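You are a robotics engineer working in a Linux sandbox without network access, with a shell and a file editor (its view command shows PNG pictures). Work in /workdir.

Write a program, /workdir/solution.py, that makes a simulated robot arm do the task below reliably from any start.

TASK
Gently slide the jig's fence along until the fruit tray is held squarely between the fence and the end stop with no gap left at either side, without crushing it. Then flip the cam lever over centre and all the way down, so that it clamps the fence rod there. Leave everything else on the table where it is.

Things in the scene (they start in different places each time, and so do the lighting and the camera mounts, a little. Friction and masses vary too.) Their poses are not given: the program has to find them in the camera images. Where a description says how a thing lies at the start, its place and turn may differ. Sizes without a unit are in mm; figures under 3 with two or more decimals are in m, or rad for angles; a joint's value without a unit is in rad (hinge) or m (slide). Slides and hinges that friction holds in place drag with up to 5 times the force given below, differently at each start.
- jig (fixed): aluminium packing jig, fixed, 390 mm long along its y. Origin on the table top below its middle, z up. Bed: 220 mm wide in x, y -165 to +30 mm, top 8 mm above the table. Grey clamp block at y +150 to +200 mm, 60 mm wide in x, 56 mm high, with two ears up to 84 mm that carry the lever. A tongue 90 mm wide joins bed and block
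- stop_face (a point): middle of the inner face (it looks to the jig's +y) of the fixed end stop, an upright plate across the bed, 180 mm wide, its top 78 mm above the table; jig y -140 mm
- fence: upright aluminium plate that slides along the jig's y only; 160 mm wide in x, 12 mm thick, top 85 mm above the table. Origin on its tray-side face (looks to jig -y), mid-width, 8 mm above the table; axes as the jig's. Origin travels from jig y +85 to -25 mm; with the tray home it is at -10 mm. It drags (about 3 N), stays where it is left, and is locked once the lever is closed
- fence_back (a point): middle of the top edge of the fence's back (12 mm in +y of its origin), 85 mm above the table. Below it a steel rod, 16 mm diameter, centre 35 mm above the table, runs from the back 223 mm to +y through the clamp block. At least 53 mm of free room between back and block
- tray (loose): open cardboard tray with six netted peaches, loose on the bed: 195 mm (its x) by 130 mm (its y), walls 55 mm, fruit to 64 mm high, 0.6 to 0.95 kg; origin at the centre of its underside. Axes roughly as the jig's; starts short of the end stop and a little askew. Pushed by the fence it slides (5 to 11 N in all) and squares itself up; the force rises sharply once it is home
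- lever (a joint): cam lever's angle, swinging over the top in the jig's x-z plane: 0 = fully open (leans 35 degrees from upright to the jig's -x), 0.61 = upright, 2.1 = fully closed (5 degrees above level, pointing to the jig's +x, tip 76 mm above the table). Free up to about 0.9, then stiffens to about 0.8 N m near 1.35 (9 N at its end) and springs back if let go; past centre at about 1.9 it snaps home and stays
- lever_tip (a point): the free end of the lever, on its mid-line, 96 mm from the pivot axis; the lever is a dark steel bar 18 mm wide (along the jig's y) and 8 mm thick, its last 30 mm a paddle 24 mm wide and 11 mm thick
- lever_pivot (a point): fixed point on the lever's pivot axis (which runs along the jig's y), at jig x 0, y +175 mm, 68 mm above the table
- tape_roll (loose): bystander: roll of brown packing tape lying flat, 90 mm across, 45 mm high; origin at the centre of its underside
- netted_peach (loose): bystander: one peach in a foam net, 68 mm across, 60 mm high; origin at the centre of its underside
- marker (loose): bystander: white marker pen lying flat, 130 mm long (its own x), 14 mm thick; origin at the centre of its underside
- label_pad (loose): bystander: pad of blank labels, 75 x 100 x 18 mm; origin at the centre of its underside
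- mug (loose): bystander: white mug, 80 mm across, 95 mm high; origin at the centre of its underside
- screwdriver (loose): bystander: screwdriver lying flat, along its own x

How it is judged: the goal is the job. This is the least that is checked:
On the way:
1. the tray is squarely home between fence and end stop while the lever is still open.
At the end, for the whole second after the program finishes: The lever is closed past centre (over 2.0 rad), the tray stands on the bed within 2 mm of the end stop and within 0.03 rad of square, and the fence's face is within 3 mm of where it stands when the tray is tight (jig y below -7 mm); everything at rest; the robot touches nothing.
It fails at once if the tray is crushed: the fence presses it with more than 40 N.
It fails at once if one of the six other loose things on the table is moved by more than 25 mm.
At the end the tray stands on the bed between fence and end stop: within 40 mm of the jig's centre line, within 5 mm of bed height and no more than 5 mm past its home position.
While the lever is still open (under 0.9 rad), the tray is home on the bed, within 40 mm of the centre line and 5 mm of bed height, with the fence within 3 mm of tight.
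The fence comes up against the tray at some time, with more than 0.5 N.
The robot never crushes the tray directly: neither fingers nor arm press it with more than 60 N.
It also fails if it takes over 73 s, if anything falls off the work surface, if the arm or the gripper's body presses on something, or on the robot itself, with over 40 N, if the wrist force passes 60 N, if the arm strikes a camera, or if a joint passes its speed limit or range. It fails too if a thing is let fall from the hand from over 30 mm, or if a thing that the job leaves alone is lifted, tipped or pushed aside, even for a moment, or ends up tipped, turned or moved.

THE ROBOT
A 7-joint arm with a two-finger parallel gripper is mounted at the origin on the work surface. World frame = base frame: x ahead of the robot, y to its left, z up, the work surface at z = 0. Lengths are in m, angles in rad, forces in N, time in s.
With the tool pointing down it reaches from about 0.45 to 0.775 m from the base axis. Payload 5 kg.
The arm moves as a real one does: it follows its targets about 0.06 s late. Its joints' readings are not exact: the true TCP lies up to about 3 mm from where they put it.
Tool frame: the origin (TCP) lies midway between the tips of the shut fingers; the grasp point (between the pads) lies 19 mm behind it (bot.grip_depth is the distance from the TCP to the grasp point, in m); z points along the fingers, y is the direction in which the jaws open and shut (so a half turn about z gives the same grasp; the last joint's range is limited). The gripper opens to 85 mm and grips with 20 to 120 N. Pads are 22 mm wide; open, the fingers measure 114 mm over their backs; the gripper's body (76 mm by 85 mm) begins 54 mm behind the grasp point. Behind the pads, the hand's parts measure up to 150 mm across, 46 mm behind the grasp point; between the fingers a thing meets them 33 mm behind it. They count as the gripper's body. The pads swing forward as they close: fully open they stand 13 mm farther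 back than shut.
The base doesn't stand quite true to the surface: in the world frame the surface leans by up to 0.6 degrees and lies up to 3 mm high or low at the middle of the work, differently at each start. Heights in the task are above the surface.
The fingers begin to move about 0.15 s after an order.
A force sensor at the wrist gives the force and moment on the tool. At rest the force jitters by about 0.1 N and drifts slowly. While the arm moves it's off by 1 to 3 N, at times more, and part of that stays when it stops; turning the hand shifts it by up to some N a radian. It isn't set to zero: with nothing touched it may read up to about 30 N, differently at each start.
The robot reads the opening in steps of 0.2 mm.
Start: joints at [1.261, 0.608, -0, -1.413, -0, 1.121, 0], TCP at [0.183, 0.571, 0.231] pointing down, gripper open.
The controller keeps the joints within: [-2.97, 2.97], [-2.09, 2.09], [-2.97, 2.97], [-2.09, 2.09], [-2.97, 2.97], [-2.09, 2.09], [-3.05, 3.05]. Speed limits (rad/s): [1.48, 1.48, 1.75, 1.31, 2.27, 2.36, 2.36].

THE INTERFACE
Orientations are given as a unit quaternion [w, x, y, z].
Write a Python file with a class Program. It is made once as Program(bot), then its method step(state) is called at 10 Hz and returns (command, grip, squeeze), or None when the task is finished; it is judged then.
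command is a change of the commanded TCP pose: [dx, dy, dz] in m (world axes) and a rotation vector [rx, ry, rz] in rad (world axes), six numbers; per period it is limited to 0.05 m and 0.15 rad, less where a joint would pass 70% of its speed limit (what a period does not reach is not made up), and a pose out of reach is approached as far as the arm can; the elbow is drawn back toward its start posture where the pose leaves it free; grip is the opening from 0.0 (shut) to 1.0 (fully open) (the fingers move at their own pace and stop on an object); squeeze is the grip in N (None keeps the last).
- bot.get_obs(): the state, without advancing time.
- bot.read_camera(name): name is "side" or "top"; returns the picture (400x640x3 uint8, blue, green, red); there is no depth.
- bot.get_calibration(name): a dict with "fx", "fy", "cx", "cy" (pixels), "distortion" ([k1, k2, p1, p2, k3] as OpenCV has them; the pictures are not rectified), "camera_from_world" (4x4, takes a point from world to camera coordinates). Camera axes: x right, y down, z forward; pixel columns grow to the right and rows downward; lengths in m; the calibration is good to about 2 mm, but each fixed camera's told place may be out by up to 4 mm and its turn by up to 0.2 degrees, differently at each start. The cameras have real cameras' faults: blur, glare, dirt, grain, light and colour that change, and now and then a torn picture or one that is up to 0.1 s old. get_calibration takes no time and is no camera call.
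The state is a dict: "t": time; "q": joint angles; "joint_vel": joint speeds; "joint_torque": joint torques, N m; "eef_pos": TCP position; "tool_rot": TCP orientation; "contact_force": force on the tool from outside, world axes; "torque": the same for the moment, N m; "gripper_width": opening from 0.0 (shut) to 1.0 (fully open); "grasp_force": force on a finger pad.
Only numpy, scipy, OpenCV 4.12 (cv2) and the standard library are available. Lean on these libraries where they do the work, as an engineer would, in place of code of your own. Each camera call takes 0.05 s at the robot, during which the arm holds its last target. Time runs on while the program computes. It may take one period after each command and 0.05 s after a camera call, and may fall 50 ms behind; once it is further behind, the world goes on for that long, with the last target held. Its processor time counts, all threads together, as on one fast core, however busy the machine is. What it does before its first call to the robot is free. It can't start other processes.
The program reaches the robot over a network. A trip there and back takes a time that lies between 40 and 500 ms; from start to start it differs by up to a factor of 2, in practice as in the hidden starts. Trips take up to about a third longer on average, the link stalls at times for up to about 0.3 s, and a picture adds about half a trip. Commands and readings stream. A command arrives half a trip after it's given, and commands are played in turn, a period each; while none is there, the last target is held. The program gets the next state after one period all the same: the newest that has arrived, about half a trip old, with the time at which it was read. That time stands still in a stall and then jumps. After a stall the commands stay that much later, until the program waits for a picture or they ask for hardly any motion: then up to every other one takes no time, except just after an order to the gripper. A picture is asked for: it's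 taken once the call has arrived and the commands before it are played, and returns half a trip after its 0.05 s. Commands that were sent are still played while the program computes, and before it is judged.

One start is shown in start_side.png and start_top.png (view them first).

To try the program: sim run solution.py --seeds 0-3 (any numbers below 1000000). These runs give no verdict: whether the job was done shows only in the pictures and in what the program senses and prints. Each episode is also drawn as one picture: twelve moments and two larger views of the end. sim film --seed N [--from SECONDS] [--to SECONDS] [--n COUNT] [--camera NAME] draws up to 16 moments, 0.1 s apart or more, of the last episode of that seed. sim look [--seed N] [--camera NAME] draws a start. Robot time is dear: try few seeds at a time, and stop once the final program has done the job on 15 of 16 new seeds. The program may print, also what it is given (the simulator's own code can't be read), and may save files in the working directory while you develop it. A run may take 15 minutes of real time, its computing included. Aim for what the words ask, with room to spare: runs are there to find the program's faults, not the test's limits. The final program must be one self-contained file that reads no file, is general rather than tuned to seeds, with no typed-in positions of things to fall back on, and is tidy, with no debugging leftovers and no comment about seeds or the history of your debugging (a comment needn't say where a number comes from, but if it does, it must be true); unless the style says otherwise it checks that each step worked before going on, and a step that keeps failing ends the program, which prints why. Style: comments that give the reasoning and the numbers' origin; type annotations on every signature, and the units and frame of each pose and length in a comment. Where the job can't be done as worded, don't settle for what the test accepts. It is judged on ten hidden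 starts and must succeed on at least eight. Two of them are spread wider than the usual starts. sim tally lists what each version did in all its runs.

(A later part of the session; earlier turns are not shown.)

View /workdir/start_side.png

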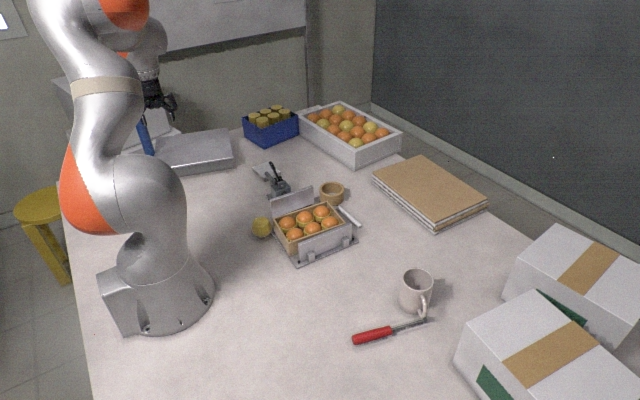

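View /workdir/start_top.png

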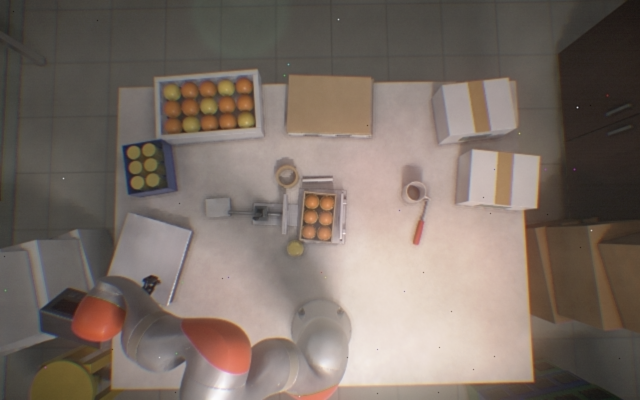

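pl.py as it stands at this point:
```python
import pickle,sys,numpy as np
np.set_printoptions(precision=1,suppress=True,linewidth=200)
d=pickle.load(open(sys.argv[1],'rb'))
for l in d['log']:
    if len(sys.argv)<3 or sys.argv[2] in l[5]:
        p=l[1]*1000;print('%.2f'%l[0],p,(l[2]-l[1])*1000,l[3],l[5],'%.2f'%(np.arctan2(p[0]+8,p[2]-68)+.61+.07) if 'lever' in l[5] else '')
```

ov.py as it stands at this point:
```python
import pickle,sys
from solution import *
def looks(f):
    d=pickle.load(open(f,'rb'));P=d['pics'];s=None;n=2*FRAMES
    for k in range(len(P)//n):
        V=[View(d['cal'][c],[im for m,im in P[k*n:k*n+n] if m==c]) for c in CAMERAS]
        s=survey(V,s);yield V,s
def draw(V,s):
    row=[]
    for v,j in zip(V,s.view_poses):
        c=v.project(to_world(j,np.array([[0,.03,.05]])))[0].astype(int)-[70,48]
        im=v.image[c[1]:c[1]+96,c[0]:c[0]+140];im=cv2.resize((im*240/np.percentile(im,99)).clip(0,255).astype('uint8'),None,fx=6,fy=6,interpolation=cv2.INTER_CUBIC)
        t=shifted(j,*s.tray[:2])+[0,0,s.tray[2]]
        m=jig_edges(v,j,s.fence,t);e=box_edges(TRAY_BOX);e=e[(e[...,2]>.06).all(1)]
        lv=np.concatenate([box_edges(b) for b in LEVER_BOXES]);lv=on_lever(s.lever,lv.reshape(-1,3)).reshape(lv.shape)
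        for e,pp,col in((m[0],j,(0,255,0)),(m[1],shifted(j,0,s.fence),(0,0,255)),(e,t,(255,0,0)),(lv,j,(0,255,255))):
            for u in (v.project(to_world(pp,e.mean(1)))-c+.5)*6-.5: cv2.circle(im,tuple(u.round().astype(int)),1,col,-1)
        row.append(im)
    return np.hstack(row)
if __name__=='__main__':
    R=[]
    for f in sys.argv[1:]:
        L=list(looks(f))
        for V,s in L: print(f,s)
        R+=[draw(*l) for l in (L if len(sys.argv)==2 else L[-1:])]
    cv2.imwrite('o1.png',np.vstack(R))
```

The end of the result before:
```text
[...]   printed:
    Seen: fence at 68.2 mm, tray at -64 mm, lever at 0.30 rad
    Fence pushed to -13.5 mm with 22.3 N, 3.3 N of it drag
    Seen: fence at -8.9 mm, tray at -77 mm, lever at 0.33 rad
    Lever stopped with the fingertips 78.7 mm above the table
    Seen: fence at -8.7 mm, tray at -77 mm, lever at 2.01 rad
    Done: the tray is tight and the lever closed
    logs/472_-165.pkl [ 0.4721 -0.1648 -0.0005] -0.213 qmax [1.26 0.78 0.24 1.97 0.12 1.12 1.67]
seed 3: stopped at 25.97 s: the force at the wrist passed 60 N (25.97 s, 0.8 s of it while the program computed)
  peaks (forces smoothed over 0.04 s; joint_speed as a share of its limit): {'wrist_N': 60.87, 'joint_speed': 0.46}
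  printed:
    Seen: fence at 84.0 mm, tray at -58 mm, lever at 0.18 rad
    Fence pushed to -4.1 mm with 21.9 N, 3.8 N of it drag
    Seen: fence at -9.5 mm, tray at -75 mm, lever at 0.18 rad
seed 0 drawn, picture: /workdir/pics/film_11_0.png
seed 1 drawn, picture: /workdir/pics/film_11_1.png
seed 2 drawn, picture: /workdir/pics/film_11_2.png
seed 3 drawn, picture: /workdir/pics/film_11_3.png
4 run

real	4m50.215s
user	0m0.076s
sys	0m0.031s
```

```bash
cd /workdir; sim film --seed 3 --from 23.5 --to 26 --n 12 --camera side; python3 pl.py logs/431_123.pkl close_lever/feel | cut -c1-110 | head -110;  python3 pl.py logs/534_-35.pkl close_lever/feel | cut -c1-110 | awk 'NR%2';  python3 pl.py logs/472_-165.pkl close_lever/feel | cut -c1-110| awk 'NR%2'; ls pics
```

```text
picture: /workdir/pics/part_0_3.png
25.83 [-56.5 175.  146.2] [3.  0.  0.1] [0. 0. 0.] achieve/close_lever/feel 0.12
25.93 [-56.5 175.  146.2] [5.9 0.  0.1] [ 0.  -0.1  0. ] achieve/close_lever/feel 0.12
26.03 [-55.5 175.  146.2] [7.8 0.  0.1] [-0.5  0.1  0.1] achieve/close_lever/feel 0.13
26.13 [-52.5 175.  146.3] [ 7.8 -0.   0.1] [ 0.  -0.2 -0.8] achieve/close_lever/feel 0.16
26.23 [-49.5 175.  146.4] [7.8 0.  0.1] [-0.4 -0.1 -0.8] achieve/close_lever/feel 0.19
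26.33 [-46.5 175.  146.4] [7.8 0.  0.1] [-0.1 -0.2 -0.6] achieve/close_lever/feel 0.22
26.43 [-43.6 175.  146.5] [7.8 0.  0.2] [-0.3 -0.6 -0.6] achieve/close_lever/feel 0.25
26.53 [-40.7 175.  146.5] [7.9 0.  0.1] [-2.5  0.3  1.7] achieve/close_lever/feel 0.29
26.63 [-37.8 175.  146.6] [7.9 0.  0.1] [-2.8  0.3  1.5] achieve/close_lever/feel 0.32
26.73 [-34.8 175.  146.6] [ 7.9 -0.   0.1] [-2.4 -0.4  1.4] achieve/close_lever/feel 0.35
26.83 [-31.8 175.  146.7] [ 7.9 -0.   0.1] [-2.8 -0.1  1.4] achieve/close_lever/feel 0.39
26.93 [-28.9 175.  146.8] [ 7.9 -0.   0.1] [-2.1  0.4  1.1] achieve/close_lever/feel 0.42
27.03 [-25.9 175.  146.8] [ 7.9 -0.   0.1] [-1.9  0.   1.6] achieve/close_lever/feel 0.46
27.13 [-22.9 175.  146.8] [ 7.9 -0.   0.1] [-1.7  0.1  1.1] achieve/close_lever/feel 0.49
27.23 [-20.  175.  146.9] [ 7.9 -0.   0.1] [-1.9  0.6  0.8] achieve/close_lever/feel 0.53
27.33 [-17. 175. 147.] [ 7.9 -0.   0.1] [-1.7  0.7  0.2] achieve/close_lever/feel 0.57
27.43 [-14.1 175.  147. ] [ 7.9 -0.   0.2] [-1.8  0.5 -0.5] achieve/close_lever/feel 0.60
27.53 [-11.2 175.  147. ] [ 7.9  0.  -0. ] [-1.9  0.7 -1.5] achieve/close_lever/feel 0.64
27.63 [ -8.2 175.  147. ] [ 8.   0.  -0.3] [-2.5  0.7 -1.7] achieve/close_lever/feel 0.68
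27.73 [ -5.2 175.  147. ] [ 7.9  0.  -0.6] [-2.2  0.1 -2. ] achieve/close_lever/feel 0.71
27.83 [ -2.3 175.  146.8] [ 7.9  0.  -0.9] [-2.6  0.6 -1.8] achieve/close_lever/feel 0.75
27.93 [  0.7 175.  146.6] [ 7.9  0.  -1.1] [-2.8 -0.2 -1.7] achieve/close_lever/feel 0.79
28.03 [  3.6 175.  146.2] [ 7.8  0.  -1.5] [-2.1  0.4 -1. ] achieve/close_lever/feel 0.83
28.13 [  6.5 175.  145.7] [ 7.8  0.  -1.7] [-2.4  0.7 -1.4] achieve/close_lever/feel 0.86
28.23 [  9.4 175.  145.1] [ 7.7  0.  -2. ] [-2.7  0.1 -2. ] achieve/close_lever/feel 0.90
28.33 [ 12.2 174.9 144.3] [ 7.6  0.1 -2.3] [-2.9  0.5 -1.3] achieve/close_lever/feel 0.94
28.43 [ 15.  174.9 143.5] [ 7.7  0.1 -2.5] [-4.7  0.2 -1.8] achieve/close_lever/feel 0.98
28.53 [ 17.6 175.  142.5] [ 7.7  0.  -2.8] [-5.7  0.2 -1.7] achieve/close_lever/feel 1.01
28.63 [ 20.3 174.9 141.5] [ 7.7  0.1 -3. ] [-6.8  0.9 -2. ] achieve/close_lever/feel 1.05
28.73 [ 22.9 175.  140.3] [ 7.7  0.  -3.2] [-8.4  1.3 -1.5] achieve/close_lever/feel 1.08
28.83 [ 25.5 174.9 139.1] [ 7.6  0.1 -3.5] [-9.7  0.7 -1.3] achieve/close_lever/feel 1.12
28.93 [ 28.1 175.  137.7] [ 7.6  0.  -3.7] [-10.2   0.9  -0.2] achieve/close_lever/feel 1.16
29.03 [ 30.6 175.  136.3] [ 7.5  0.  -4. ] [-11.4   1.1   0.5] achieve/close_lever/feel 1.19
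29.13 [ 33.1 175.  134.8] [ 7.4  0.  -4.2] [-12.    0.7   1.8] achieve/close_lever/feel 1.23
29.23 [ 35.6 175.  133.2] [ 7.2 -0.  -4.5] [-12.7   0.1   3.3] achieve/close_lever/feel 1.27
29.33 [ 37.9 175.  131.5] [ 7.1 -0.  -4.8] [-13.3   0.8   5.2] achieve/close_lever/feel 1.31
29.43 [ 40.2 175.  129.7] [ 6.9 -0.  -5. ] [-14.    0.6   5.6] achieve/close_lever/feel 1.34
29.53 [ 42.5 175.  127.8] [ 6.7 -0.  -5.2] [-14.9   1.6   5.3] achieve/close_lever/feel 1.38
29.63 [ 44.7 175.1 125.9] [ 6.6 -0.1 -5.4] [-15.2   0.9   5.2] achieve/close_lever/feel 1.42
29.73 [ 46.7 175.1 123.8] [ 6.4 -0.1 -5.6] [-15.3   1.2   6.3] achieve/close_lever/feel 1.46
29.83 [ 48.8 175.1 121.7] [ 6.2 -0.1 -5.8] [-15.7   1.5   6.4] achieve/close_lever/feel 1.49
29.93 [ 50.7 175.1 119.5] [ 6.1 -0.1 -6. ] [-16.2   1.5   6.6] achieve/close_lever/feel 1.53
30.03 [ 52.6 175.1 117.2] [ 5.8 -0.1 -6.1] [-16.2   0.8   6.5] achieve/close_lever/feel 1.57
30.13 [ 54.3 175.1 114.8] [ 5.7 -0.1 -6.3] [-17.2   1.4   6.6] achieve/close_lever/feel 1.61
30.15 [ 54.6 175.1 114.4] [ 6.8 -0.1 -8.5] [-17.2   1.3   6.6] achieve/close_lever/feel 1.61
30.33 [ 57.  175.1 110.8] [ 5.8 -0.1 -7.5] [-16.7   1.8   5.7] achieve/close_lever/feel 1.67
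30.43 [ 57.1 175.1 110.6] [  7.   -0.1 -10. ] [-18.    0.7   6.9] achieve/close_lever/feel 1.67
30.53 [ 58.5 175.1 108.4] [  6.8  -0.1 -10.5] [-18.    0.9   5.6] achieve/close_lever/feel 1.70
30.63 [ 60.  175.1 105.8] [  6.4  -0.1 -10.7] [-16.2   1.2   5. ] achieve/close_lever/feel 1.74
30.73 [ 61.5 175.1 103.3] [ 5.  -0.1 -8.4] [-14.9   1.8   6.4] achieve/close_lever/feel 1.78
30.83 [ 62.9 175.1 100.6] [ 3.7 -0.1 -6. ] [-13.4   1.4   7.1] achieve/close_lever/feel 1.82
30.93 [ 64.2 175.1  97.9] [ 2.5 -0.1 -3.6] [-13.    0.8   7. ] achieve/close_lever/feel 1.86
31.03 [ 65.4 175.1  95.3] [ 1.4 -0.1 -1.2] [-11.9   0.4   4.8] achieve/close_lever/feel 1.90
31.13 [ 65.8 175.1  94.5] [ 1.1 -0.1 -0.7] [-9.9  0.6  5.3] achieve/close_lever/feel 1.91
31.23 [ 65.9 175.1  94.3] [ 1.1 -0.1 -0.8] [-10.    0.9   6.2] achieve/close_lever/feel 1.91
31.33 [ 66.  175.1  94. ] [ 1.1 -0.1 -0.8] [-9.4  0.6  4.9] achieve/close_lever/feel 1.91
31.43 [ 66.1 175.1  93.7] [ 1.  -0.1 -0.8] [-9.7  0.4  5.9] achieve/close_lever/feel 1.92
31.53 [ 66.2 175.1  93.5] [ 1.  -0.1 -0.8] [-8.9  0.5  4.9] achieve/close_lever/feel 1.92
31.63 [ 66.4 175.1  93.2] [ 1.  -0.1 -0.8] [-9.4  0.7  5.8] achieve/close_lever/feel 1.92
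31.73 [ 66.5 175.1  92.9] [ 1.  -0.1 -0.9] [-9.5  0.7  7.2] achieve/close_lever/feel 1.93
31.83 [ 66.6 175.1  92.6] [ 1.  -0.1 -0.8] [-8.9  0.8  5.5] achieve/close_lever/feel 1.93
31.93 [ 66.7 175.1  92.3] [ 1.  -0.1 -0.9] [-9.2  0.5  6.6] achieve/close_lever/feel 1.94
32.03 [ 66.8 175.1  92.1] [ 0.9 -0.1 -0.8] [-8.4  0.8  5.4] achieve/close_lever/feel 1.94
32.13 [ 66.9 175.1  91.8] [ 0.9 -0.1 -0.9] [-8.8  0.7  6.5] achieve/close_lever/feel 1.94
32.23 [ 67.  175.1  91.5] [ 0.9 -0.1 -0.9] [-8.2  0.8  4.9] achieve/close_lever/feel 1.95
32.33 [ 67.1 175.1  91.2] [ 0.9 -0.1 -0.9] [-8.6  0.7  6.2] achieve/close_lever/feel 1.95
32.43 [ 67.2 175.1  90.9] [ 0.8 -0.1 -0.9] [-7.6  0.7  4.2] achieve/close_lever/feel 1.95
32.53 [ 67.3 175.1  90.6] [ 0.8 -0.1 -0.9] [-7.9  0.7  5.3] achieve/close_lever/feel 1.96
32.63 [ 67.4 175.1  90.4] [ 0.8 -0.1 -0.9] [-8.1  0.2  6.6] achieve/close_lever/feel 1.96
32.73 [ 67.5 175.1  90.1] [ 0.8 -0.1 -0.9] [-7.5  0.6  5.2] achieve/close_lever/feel 1.97
32.83 [ 67.6 175.1  89.8] [ 0.8 -0.1 -0.9] [-8.   0.4  6.4] achieve/close_lever/feel 1.97
32.93 [ 67.7 175.1  89.5] [ 0.8 -0.1 -0.9] [-7.3  0.4  4.8] achieve/close_lever/feel 1.97
33.03 [ 67.8 175.1  89.2] [ 0.8 -0.1 -0.9] [-7.7  0.5  6. ] achieve/close_lever/feel 1.98
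33.13 [ 67.9 175.1  88.9] [ 0.7 -0.1 -0.9] [-6.4  0.8  3.9] achieve/close_lever/feel 1.98
33.23 [ 68.  175.1  88.6] [ 0.7 -0.1 -0.9] [-6.9  0.6  5.6] achieve/close_lever/feel 1.99
33.33 [ 68.1 175.1  88.4] [ 0.7 -0.1 -0.9] [-7.2  0.6  6.4] achieve/close_lever/feel 1.99
33.43 [ 68.1 175.1  88.1] [ 0.7 -0.1 -0.9] [-6.3  0.6  5.2] achieve/close_lever/feel 1.99
33.53 [ 68.2 175.1  87.8] [ 0.7 -0.1 -0.9] [-6.8  0.6  6. ] achieve/close_lever/feel 2.00
33.63 [ 68.3 175.1  87.5] [ 0.7 -0.1 -0.9] [-6.   0.8  3.9] achieve/close_lever/feel 2.00
33.73 [ 68.4 175.1  87.2] [ 0.6 -0.1 -0.9] [-6.4  0.9  5.2] achieve/close_lever/feel 2.00
33.83 [ 68.5 175.1  86.9] [ 0.6 -0.1 -0.9] [-5.   0.7  3.8] achieve/close_lever/feel 2.01
33.93 [ 68.6 175.1  86.6] [ 0.6 -0.1 -0.9] [-6.2  0.5  4.9] achieve/close_lever/feel 2.01
34.03 [ 68.6 175.1  86.4] [ 0.6 -0.1 -0.9] [-6.5  0.4  6. ] achieve/close_lever/feel 2.02
34.13 [ 68.7 175.1  86. ] [ 0.6 -0.1 -0.9] [-5.7  0.5  4.3] achieve/close_lever/feel 2.02
34.23 [ 68.8 175.1  85.8] [ 0.6 -0.1 -0.9] [-5.7  0.5  5.4] achieve/close_lever/feel 2.02
34.33 [ 68.9 175.1  85.5] [ 0.6 -0.1 -0.9] [-5.1  0.7  3.4] achieve/close_lever/feel 2.03
34.43 [ 69.  175.1  85.2] [ 0.5 -0.1 -0.9] [-5.3  0.5  5. ] achieve/close_lever/feel 2.03
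34.53 [ 69.  175.1  84.9] [ 0.5 -0.1 -0.9] [-4.8  0.4  3.7] achieve/close_lever/feel 2.03
34.63 [ 69.1 175.1  84.6] [ 0.5 -0.1 -0.9] [-5.   0.6  4.7] achieve/close_lever/feel 2.04
34.73 [ 69.2 175.1  84.3] [ 0.5 -0.1 -1. ] [-5.2  0.4  5.8] achieve/close_lever/feel 2.04
34.83 [ 69.2 175.1  84. ] [ 0.5 -0.1 -0.9] [-4.5  0.7  4.4] achieve/close_lever/feel 2.05
34.93 [ 69.3 175.1  83.8] [ 0.5 -0.1 -1. ] [-4.7  0.6  5.1] achieve/close_lever/feel 2.05
35.03 [ 69.4 175.1  83.4] [ 0.5 -0.1 -0.9] [-4.2  0.7  3.3] achieve/close_lever/feel 2.05
35.13 [ 69.4 175.1  83.2] [ 0.5 -0.1 -0.9] [-4.1  0.6  4.4] achieve/close_lever/feel 2.06
35.23 [ 69.5 175.1  83. ] [ 0.4 -0.1 -1.1] [-6.   0.  11.1] achieve/close_lever/feel 2.06
43.52 [ 58.6 175.  110.7] [ 1.5  0.  -2.5] [0. 0. 0.] achieve/close_lever/feel 1.68
43.62 [ 58.7 175.  110.8] [ 2.9  0.  -5. ] [ 0.1 -0.1  0.2] achieve/close_lever/feel 1.68
43.72 [ 59.3 175.  109.9] [ 3.7 -0.  -6.7] [-0.6 -0.3  0.2] achieve/close_lever/feel 1.69
43.82 [ 60.7 175.  107.4] [ 3.5 -0.  -6.8] [ 0.4 -0.2  0.2] achieve/close_lever/feel 1.73
43.92 [ 62.1 175.  104.8] [ 3.2  0.  -6.9] [ 0.4 -0.6  0.1] achieve/close_lever/feel 1.77
44.02 [ 63.4 175.  102.2] [ 3.  0. -7.] [-0.1 -0.8  0.5] achieve/close_lever/feel 1.80
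44.12 [ 64.6 175.   99.5] [ 1.9  0.  -4.7] [ 0.2 -0.4  0.4] achieve/close_lever/feel 1.84
44.22 [ 65.7 175.   96.9] [ 0.8  0.  -2.3] [ 0.4 -0.2 -0.1] achieve/close_lever/feel 1.88
44.32 [ 66.4 174.9  95. ] [ 0.3  0.1 -0.7] [-0.1 -0.3 -0.3] achieve/close_lever/feel 1.90
44.42 [ 66.5 175.   94.8] [ 0.3  0.  -0.7] [-0.4 -0.4  0.1] achieve/close_lever/feel 1.91
44.52 [ 66.6 175.   94.5] [ 0.3  0.  -0.7] [ 0.1 -0.2  0. ] achieve/close_lever/feel 1.91
44.62 [ 66.7 175.   94.2] [ 0.3 -0.  -0.7] [-0.1 -0.5  0.3] achieve/close_lever/feel 1.91
44.72 [ 66.8 175.   93.9] [ 0.3  0.  -0.7] [-0.1 -0.3  0. ] achieve/close_lever/feel 1.92
44.82 [ 66.9 175.   93.6] [ 0.3  0.  -0.7] [-0.1 -0.4  0.2] achieve/close_lever/feel 1.92
44.92 [ 67.  175.   93.4] [ 0.3  0.  -0.7] [-0.2 -0.1  0.1] achieve/close_lever/feel 1.92
28.38 [-83.  175.  135.1] [3.  0.  0.5] [0. 0. 0.] achieve/close_lever/feel -0.16
28.58 [-81.7 175.  135.3] [ 7.5 -0.   1.3] [-0.3 -0.3  0.2] achieve/close_lever/feel -0.15
28.77 [-76.1 175.  136.3] [ 7.7 -0.   1.3] [-0.3 -0.1  0.5] achieve/close_lever/feel -0.10
28.98 [-70.  175.  137.4] [ 7.5 -0.   1.3] [-0.4  0.3  0.3] achieve/close_lever/feel -0.05
29.18 [-64.1 175.  138.4] [7.4 0.  1.3] [-0.7  0.6  0.4] achieve/close_lever/feel 0.01
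29.38 [-58.2 175.  139.4] [7.5 0.  1.3] [-0.7  0.4  0.5] achieve/close_lever/feel 0.07
29.58 [-52.5 175.  140.4] [ 7.6 -0.   1.3] [-2.4 -0.2  2.8] achieve/close_lever/feel 0.13
29.78 [-46.6 175.  141.4] [ 7.6 -0.   1.3] [-2.9  0.4  2.1] achieve/close_lever/feel 0.20
29.98 [-40.7 175.  142.4] [ 7.6 -0.   1.3] [-1.9  0.2  1.8] achieve/close_lever/feel 0.27
30.18 [-34.8 175.  143.4] [ 7.5 -0.   1.3] [-2.2  0.7  1.4] achieve/close_lever/feel 0.34
30.38 [-28.9 175.  144.4] [ 7.5 -0.   1.3] [-1.5  0.7  1.9] achieve/close_lever/feel 0.41
30.58 [-23.1 175.  145.4] [7.6 0.  1.3] [-1.   0.2 -0.3] achieve/close_lever/feel 0.49
30.78 [-17.2 175.  146.3] [ 7.6 -0.   0.8] [-2.   0.3 -0.1] achieve/close_lever/feel 0.56
30.98 [-11.6 175.  147. ] [ 7.9 -0.  -0. ] [-1.2 -0.2 -0.7] achieve/close_lever/feel 0.63
31.18 [ -5.7 175.  147.1] [ 7.9  0.  -0.6] [-1.7  0.4 -0.3] achieve/close_lever/feel 0.71
31.38 [  0.5 175.  146.6] [ 7.6 -0.  -1.1] [-1.7 -0.   0. ] achieve/close_lever/feel 0.79
31.58 [  6.4 175.  145.7] [ 7.5 -0.  -1.7] [-1.8  0.2 -0.4] achieve/close_lever/feel 0.86
31.78 [ 12.2 175.  144.4] [ 7.3 -0.  -2.3] [-1.8  0.3  0.2] achieve/close_lever/feel 0.94
31.98 [ 17.9 175.  142.7] [ 7.1 -0.  -2.8] [-1.8  0.6  0.7] achieve/close_lever/feel 1.01
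32.18 [ 23.5 175.  140.6] [ 6.9 -0.  -3.4] [-3.   0.2  4.2] achieve/close_lever/feel 1.09
32.38 [ 28.9 175.  138.1] [ 6.6 -0.  -4. ] [-3.3  0.4  8. ] achieve/close_lever/feel 1.16
32.58 [ 34.2 175.  135.3] [ 6.1 -0.  -4.6] [-3.7 -0.  11.3] achieve/close_lever/feel 1.24
32.77 [ 39.  175.  132.2] [ 5.9 -0.  -5.3] [-4.3  0.4 14.7] achieve/close_lever/feel 1.31
32.98 [ 44.  175.  128.5] [ 5.1 -0.  -5.7] [-3.4 -0.1 20.2] achieve/close_lever/feel 1.39
33.18 [ 48.5 175.  124.5] [ 4.5 -0.  -6.3] [-1.2 -0.3 20.2] achieve/close_lever/feel 1.47
33.38 [ 52.8 175.  120.3] [ 3.9 -0.  -6.7] [ 0.2 -0.5 20.3] achieve/close_lever/feel 1.54
33.58 [ 56.7 175.  115.7] [ 3.3 -0.  -7.1] [ 1.6  0.2 21.7] achieve/close_lever/feel 1.62
33.78 [ 60.2 175.  110.8] [ 2.6 -0.  -7.5] [ 4.4 -0.2 21.1] achieve/close_lever/feel 1.69
33.98 [ 63.3 175.  105.7] [ 1.9  0.  -7.8] [ 6.  -0.9 19.3] achieve/close_lever/feel 1.76
34.17 [ 65.9 175.  100.5] [ 0.6 -0.  -5.6] [ 7.1 -0.6 16.8] achieve/close_lever/feel 1.84
34.38 [ 67.7 175.   95.8] [-1.   0.  -1.5] [ 8.3 -0.9 14.9] achieve/close_lever/feel 1.90
34.58 [ 67.8 175.   95.2] [-0.9 -0.  -1.4] [ 6.4 -0.4 13.9] achieve/close_lever/feel 1.91
34.78 [ 68.  175.   94.6] [-0.9  0.  -1.4] [ 6.7 -0.5 12.7] achieve/close_lever/feel 1.91
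34.98 [ 68.2 175.   94.1] [-0.9 -0.  -1.4] [ 6.7 -0.5 11.9] achieve/close_lever/feel 1.92
35.18 [ 68.4 175.   93.5] [-1.  -0.  -1.5] [ 6.5 -0.4 14.7] achieve/close_lever/feel 1.93
35.38 [ 68.6 175.   92.9] [-1.  -0.  -1.4] [ 6.8 -0.2 14. ] achieve/close_lever/feel 1.94
35.58 [ 68.7 175.   92.4] [-0.9 -0.  -1.4] [ 6.5 -0.3 13.3] achieve/close_lever/feel 1.94
35.78 [ 68.9 175.   91.8] [-1.  -0.  -1.4] [ 6.7 -0.5 13. ] achieve/close_lever/feel 1.95
35.98 [ 69.1 175.   91.2] [-0.9 -0.  -1.4] [ 6.5  0.1 12.4] achieve/close_lever/feel 1.96
36.18 [ 69.2 175.   90.6] [-0.9 -0.  -1.4] [ 6.4 -0.1 11.8] achieve/close_lever/feel 1.97
36.38 [ 69.3 175.   90. ] [-0.8 -0.  -1.3] [ 6.4 -0.2 11.2] achieve/close_lever/feel 1.97
36.58 [ 69.5 175.   89.4] [-0.9 -0.  -1.3] [ 6.7 -0.3 10. ] achieve/close_lever/feel 1.98
36.78 [ 69.6 175.   88.8] [-0.9 -0.  -1.4] [ 5.4 -0.3  9. ] achieve/close_lever/feel 1.99
36.98 [ 69.8 175.   88.3] [-0.9 -0.  -1.4] [ 6.4 -0.5 11.7] achieve/close_lever/feel 2.00
37.18 [ 69.9 175.   87.7] [-0.9 -0.  -1.4] [ 6.2 -0.2 11.5] achieve/close_lever/feel 2.00
37.38 [ 70. 175.  87.] [-0.8 -0.  -1.3] [ 6.1 -0.1 10.7] achieve/close_lever/feel 2.01
37.58 [ 70.1 175.   86.5] [-0.8 -0.  -1.3] [ 6.1 -0.1 10.5] achieve/close_lever/feel 2.02
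37.78 [ 70.2 175.   85.8] [-0.8 -0.  -1.3] [ 5.9 -0.1 10.1] achieve/close_lever/feel 2.03
37.98 [ 70.3 175.   85.2] [-0.7 -0.  -1.2] [5.3 0.2 8.9] achieve/close_lever/feel 2.03
38.18 [ 70.4 175.   84.6] [-0.7 -0.  -1.2] [5.7 0.2 8.3] achieve/close_lever/feel 2.04
38.38 [ 70.4 175.   84. ] [-0.7 -0.  -1.2] [ 5.4 -0.2  7.7] achieve/close_lever/feel 2.05
38.58 [ 70.5 175.   83.4] [-0.6 -0.  -1.2] [ 5.1 -0.   6.7] achieve/close_lever/feel 2.06
38.78 [ 70.6 175.   82.8] [-0.6 -0.  -1.2] [4.5 0.  6.3] achieve/close_lever/feel 2.06
38.98 [ 70.7 175.   82.2] [-0.6 -0.  -1.2] [3.7 0.1 5.9] achieve/close_lever/feel 2.07
39.18 [ 70.8 175.   81.6] [-0.6 -0.  -1.2] [4.7 0.3 8.6] achieve/close_lever/feel 2.08
39.38 [ 70.9 175.   81. ] [-0.6 -0.  -1.2] [4.4 0.4 7.6] achieve/close_lever/feel 2.09
39.58 [ 71.  175.   80.4] [-0.6 -0.  -1.1] [4.1 0.2 7.3] achieve/close_lever/feel 2.09
39.77 [ 71.  175.   79.8] [-0.5 -0.  -1.1] [3.8 0.4 6.7] achieve/close_lever/feel 2.10
39.98 [ 71.  175.   79.2] [-0.5 -0.  -1.1] [3.5 0.3 6. ] achieve/close_lever/feel 2.11
40.18 [ 71.1 175.   78.6] [-0.5 -0.  -1.1] [3.2 0.3 7.1] achieve/close_lever/feel 2.12
26.88 [-64.8 175.  143.7] [2.9 0.  0.2] [0. 0. 0.] achieve/close_lever/feel 0.04
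27.07 [-62.3 175.  143.9] [ 6.3 -0.   0.4] [-0.1  0.8 -0.4] achieve/close_lever/feel 0.06
27.27 [-56.4 175.  144.3] [ 6.3 -0.   0.4] [-2.   0.8  1.4] achieve/close_lever/feel 0.11
27.48 [-50.6 175.  144.7] [6.4 0.  0.4] [-1.6  0.4  1.1] achieve/close_lever/feel 0.17
27.68 [-44.7 175.  145. ] [ 6.4 -0.   0.4] [-1.1  0.7  1.3] achieve/close_lever/feel 0.24
27.88 [-38.8 175.  145.4] [ 6.4 -0.   0.4] [-1.7  0.3  1.2] achieve/close_lever/feel 0.30
28.07 [-32.8 175.  145.8] [ 6.3 -0.   0.4] [-1.1  1.1  1.1] achieve/close_lever/feel 0.37
28.27 [-26.9 175.  146.1] [ 6.3 -0.   0.4] [-1.2  0.4  1.4] achieve/close_lever/feel 0.44
28.48 [-21.1 175.  146.5] [ 6.4 -0.   0.5] [-0.3  1.4 -1.2] achieve/close_lever/feel 0.51
28.68 [-15.2 175.  146.8] [6.4 0.  0.3] [-0.3  0.7 -0.6] achieve/close_lever/feel 0.59
28.88 [ -9.3 175.  147. ] [ 6.4  0.  -0.1] [-0.9  1.4 -0.8] achieve/close_lever/feel 0.66
29.07 [ -3.4 175.  146.9] [ 6.4 -0.  -0.6] [-0.7  0.5 -1.1] achieve/close_lever/feel 0.74
29.27 [  2.4 175.  146.4] [ 6.3  0.  -1. ] [-1.4  0.5 -1.2] achieve/close_lever/feel 0.81
29.48 [  8.2 175.  145.4] [ 6.2  0.  -1.5] [-1.1  0.9 -0.3] achieve/close_lever/feel 0.89
29.68 [ 13.8 175.  143.9] [ 6.3  0.  -1.9] [-4.2  0.8 -1. ] achieve/close_lever/feel 0.96
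29.88 [ 19.1 175.  141.9] [ 6.4  0.  -2.2] [-6.6  0.5 -1.6] achieve/close_lever/feel 1.03
30.07 [ 24.3 175.  139.5] [ 6.4 -0.  -2.6] [-8.2  0.9 -2.3] achieve/close_lever/feel 1.10
30.27 [ 29.3 175.  136.8] [ 6.5  0.  -2.9] [-11.1   1.4  -1.9] achieve/close_lever/feel 1.18
30.48 [ 34.3 175.  133.8] [ 6.3 -0.  -3.3] [-12.8   1.1   0. ] achieve/close_lever/feel 1.25
30.68 [ 39.  175.  130.3] [ 6.1 -0.  -3.6] [-14.6   1.8   0.8] achieve/close_lever/feel 1.33
30.88 [ 43.4 175.1 126.5] [ 5.9 -0.1 -4. ] [-15.2   1.7   1.6] achieve/close_lever/feel 1.40
31.07 [ 47.6 175.1 122.4] [ 5.7 -0.1 -4.3] [-15.8   2.4   1.7] achieve/close_lever/feel 1.48
31.27 [ 51.4 175.1 118. ] [ 5.4 -0.1 -4.5] [-16.4   2.4   2.4] achieve/close_lever/feel 1.55
31.48 [ 55.1 175.1 113.4] [ 4.9 -0.1 -4.9] [-16.1   2.7   3.6] achieve/close_lever/feel 1.63
31.68 [ 58.6 175.1 108.5] [ 4.2 -0.1 -5.2] [-13.1   1.9   5.6] achieve/close_lever/feel 1.70
31.88 [ 61.7 175.1 103.4] [ 3.6 -0.1 -5.5] [-11.8   2.    4.7] achieve/close_lever/feel 1.78
32.08 [ 64.3 175.1  98.1] [ 2.2 -0.1 -3.2] [-9.3  1.9  4.7] achieve/close_lever/feel 1.86
32.27 [ 65.8 175.1  94.8] [ 0.9 -0.1 -0.5] [-7.9  1.9  4.7] achieve/close_lever/feel 1.90
32.48 [ 66.  175.1  94.3] [ 0.8 -0.1 -0.5] [-8.1  1.7  4.9] achieve/close_lever/feel 1.91
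32.67 [ 66.2 175.1  93.7] [ 0.8 -0.1 -0.5] [-8.   1.7  4.6] achieve/close_lever/feel 1.92
32.88 [ 66.4 175.1  93.2] [ 0.8 -0.1 -0.5] [-8.2  1.6  4.5] achieve/close_lever/feel 1.92
33.08 [ 66.6 175.1  92.6] [ 0.8 -0.1 -0.5] [-7.9  1.7  4.7] achieve/close_lever/feel 1.93
33.27 [ 66.9 175.1  92. ] [ 0.7 -0.1 -0.5] [-6.1  1.3  3.9] achieve/close_lever/feel 1.94
33.48 [ 67.1 175.1  91.5] [ 0.7 -0.1 -0.6] [-6.   1.4  4. ] achieve/close_lever/feel 1.95
33.67 [ 67.3 175.1  90.9] [ 0.6 -0.1 -0.6] [-5.9  1.3  3.8] achieve/close_lever/feel 1.96
33.88 [ 67.5 175.1  90.4] [ 0.6 -0.1 -0.6] [-5.7  1.4  4. ] achieve/close_lever/feel 1.96
34.08 [ 67.7 175.1  89.8] [ 0.5 -0.1 -0.6] [-4.9  1.4  4.1] achieve/close_lever/feel 1.97
34.27 [ 67.9 175.1  89.2] [ 0.5 -0.1 -0.6] [-4.6  1.4  3.7] achieve/close_lever/feel 1.98
34.48 [ 68.1 175.1  88.7] [ 0.5 -0.1 -0.6] [-4.4  1.3  3.9] achieve/close_lever/feel 1.99
34.67 [ 68.3 175.1  88.1] [ 0.5 -0.1 -0.6] [-4.5  1.4  3.9] achieve/close_lever/feel 1.99
34.88 [ 68.4 175.1  87.5] [ 0.5 -0.1 -0.6] [-4.4  1.3  4.1] achieve/close_lever/feel 2.00
35.08 [ 68.6 175.1  86.9] [ 0.4 -0.1 -0.6] [-4.1  1.1  3.9] achieve/close_lever/feel 2.01
35.27 [ 68.8 175.1  86.4] [ 0.4 -0.1 -0.6] [-3.8  1.4  4. ] achieve/close_lever/feel 2.02
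35.48 [ 68.9 175.1  85.8] [ 0.4 -0.1 -0.6] [-3.9  1.3  4.1] achieve/close_lever/feel 2.02
35.67 [ 69.1 175.1  85.2] [ 0.4 -0.1 -0.6] [-3.5  1.6  4.1] achieve/close_lever/feel 2.03
35.88 [ 69.2 175.1  84.6] [ 0.4 -0.1 -0.6] [-3.2  1.7  4.4] achieve/close_lever/feel 2.04
36.08 [ 69.3 175.1  84.1] [ 0.3 -0.1 -0.7] [-3.2  1.7  3.6] achieve/close_lever/feel 2.05
36.27 [ 69.5 175.1  83.5] [ 0.3 -0.1 -0.7] [-3.2  1.7  2.5] achieve/close_lever/feel 2.05
36.48 [ 69.6 175.1  82.9] [ 0.3 -0.1 -0.7] [-2.8  1.4  3. ] achieve/close_lever/feel 2.06
36.67 [ 69.7 175.1  82.3] [ 0.3 -0.1 -0.7] [-2.8  1.3  3.4] achieve/close_lever/feel 2.07
36.88 [ 69.9 175.1  81.7] [ 0.2 -0.1 -0.7] [-2.1  1.4  2.9] achieve/close_lever/feel 2.08
37.08 [ 70.  175.1  81.1] [ 0.2 -0.1 -0.7] [-2.   1.6  3.1] achieve/close_lever/feel 2.08
37.27 [ 70.1 175.1  80.5] [ 0.2 -0.1 -0.7] [-1.7  1.9  2.8] achieve/close_lever/feel 2.09
37.48 [ 70.2 175.1  79.9] [ 0.2 -0.1 -0.7] [-1.7  1.8  2.9] achieve/close_lever/feel 2.10
37.67 [ 70.3 175.1  79.3] [ 0.2 -0.1 -0.7] [-1.5  1.5  2.9] achieve/close_lever/feel 2.11
37.88 [ 70.4 175.1  78.8] [ 0.2 -0.1 -0.8] [-3.3  1.3  9.5] achieve/close_lever/feel 2.11
film_11_0.png
film_11_1.png
film_11_2.png
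film_11_3.png
film_7_3.png
look_1.png
look_2.png
part_0_3.png
```

View /workdir/pics/part_0_3.png

```bash
cd /workdir; python3 ov.py logs/431_123.pkl logs/534_-35.pkl logs/472_-165.pkl
```

View /workdir/o1.png

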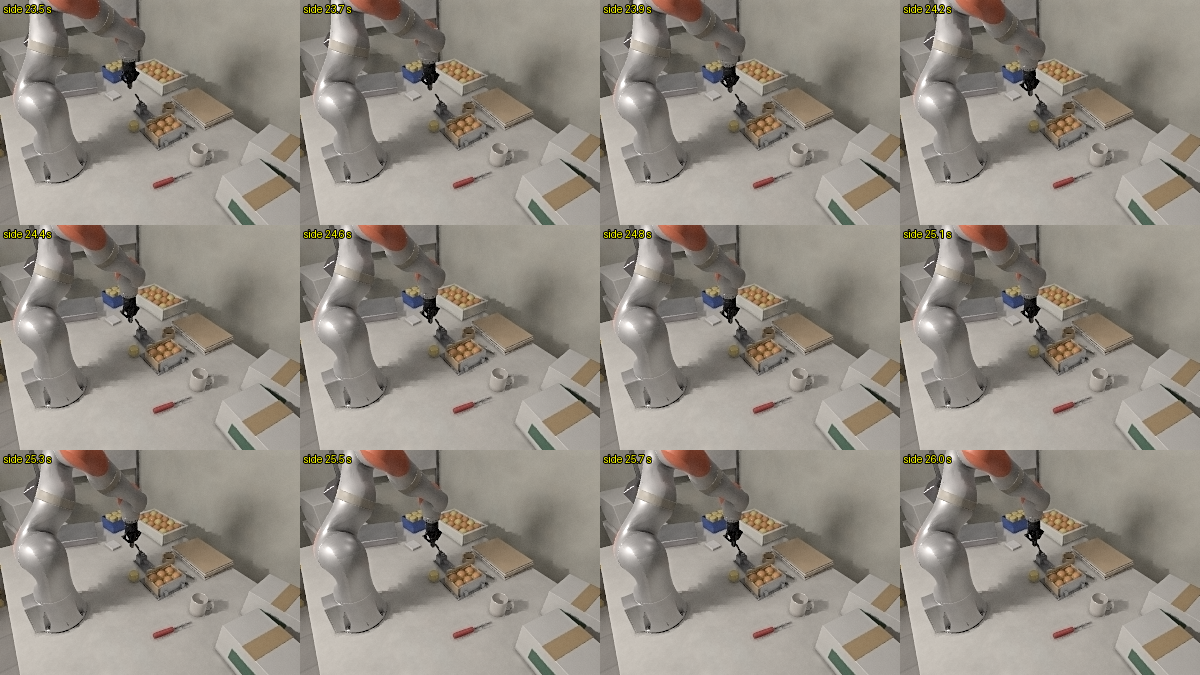

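```text
logs/431_123.pkl fence at 69.7 mm, tray at -51 mm, lever at 0.42 rad
logs/431_123.pkl fence at -8.7 mm, tray at -75 mm, lever at 0.42 rad
logs/431_123.pkl fence at -8.7 mm, tray at -75 mm, lever at 1.98 rad
logs/431_123.pkl fence at -9.0 mm, tray at -75 mm, lever at 1.98 rad
logs/534_-35.pkl fence at 77.4 mm, tray at -54 mm, lever at 0.18 rad
logs/534_-35.pkl fence at -11.1 mm, tray at -77 mm, lever at 0.12 rad
logs/534_-35.pkl fence at -11.2 mm, tray at -77 mm, lever at 2.10 rad
logs/472_-165.pkl fence at 68.2 mm, tray at -64 mm, lever at 0.30 rad
logs/472_-165.pkl fence at -8.9 mm, tray at -77 mm, lever at 0.33 rad
logs/472_-165.pkl fence at -8.7 mm, tray at -77 mm, lever at 2.01 rad
```

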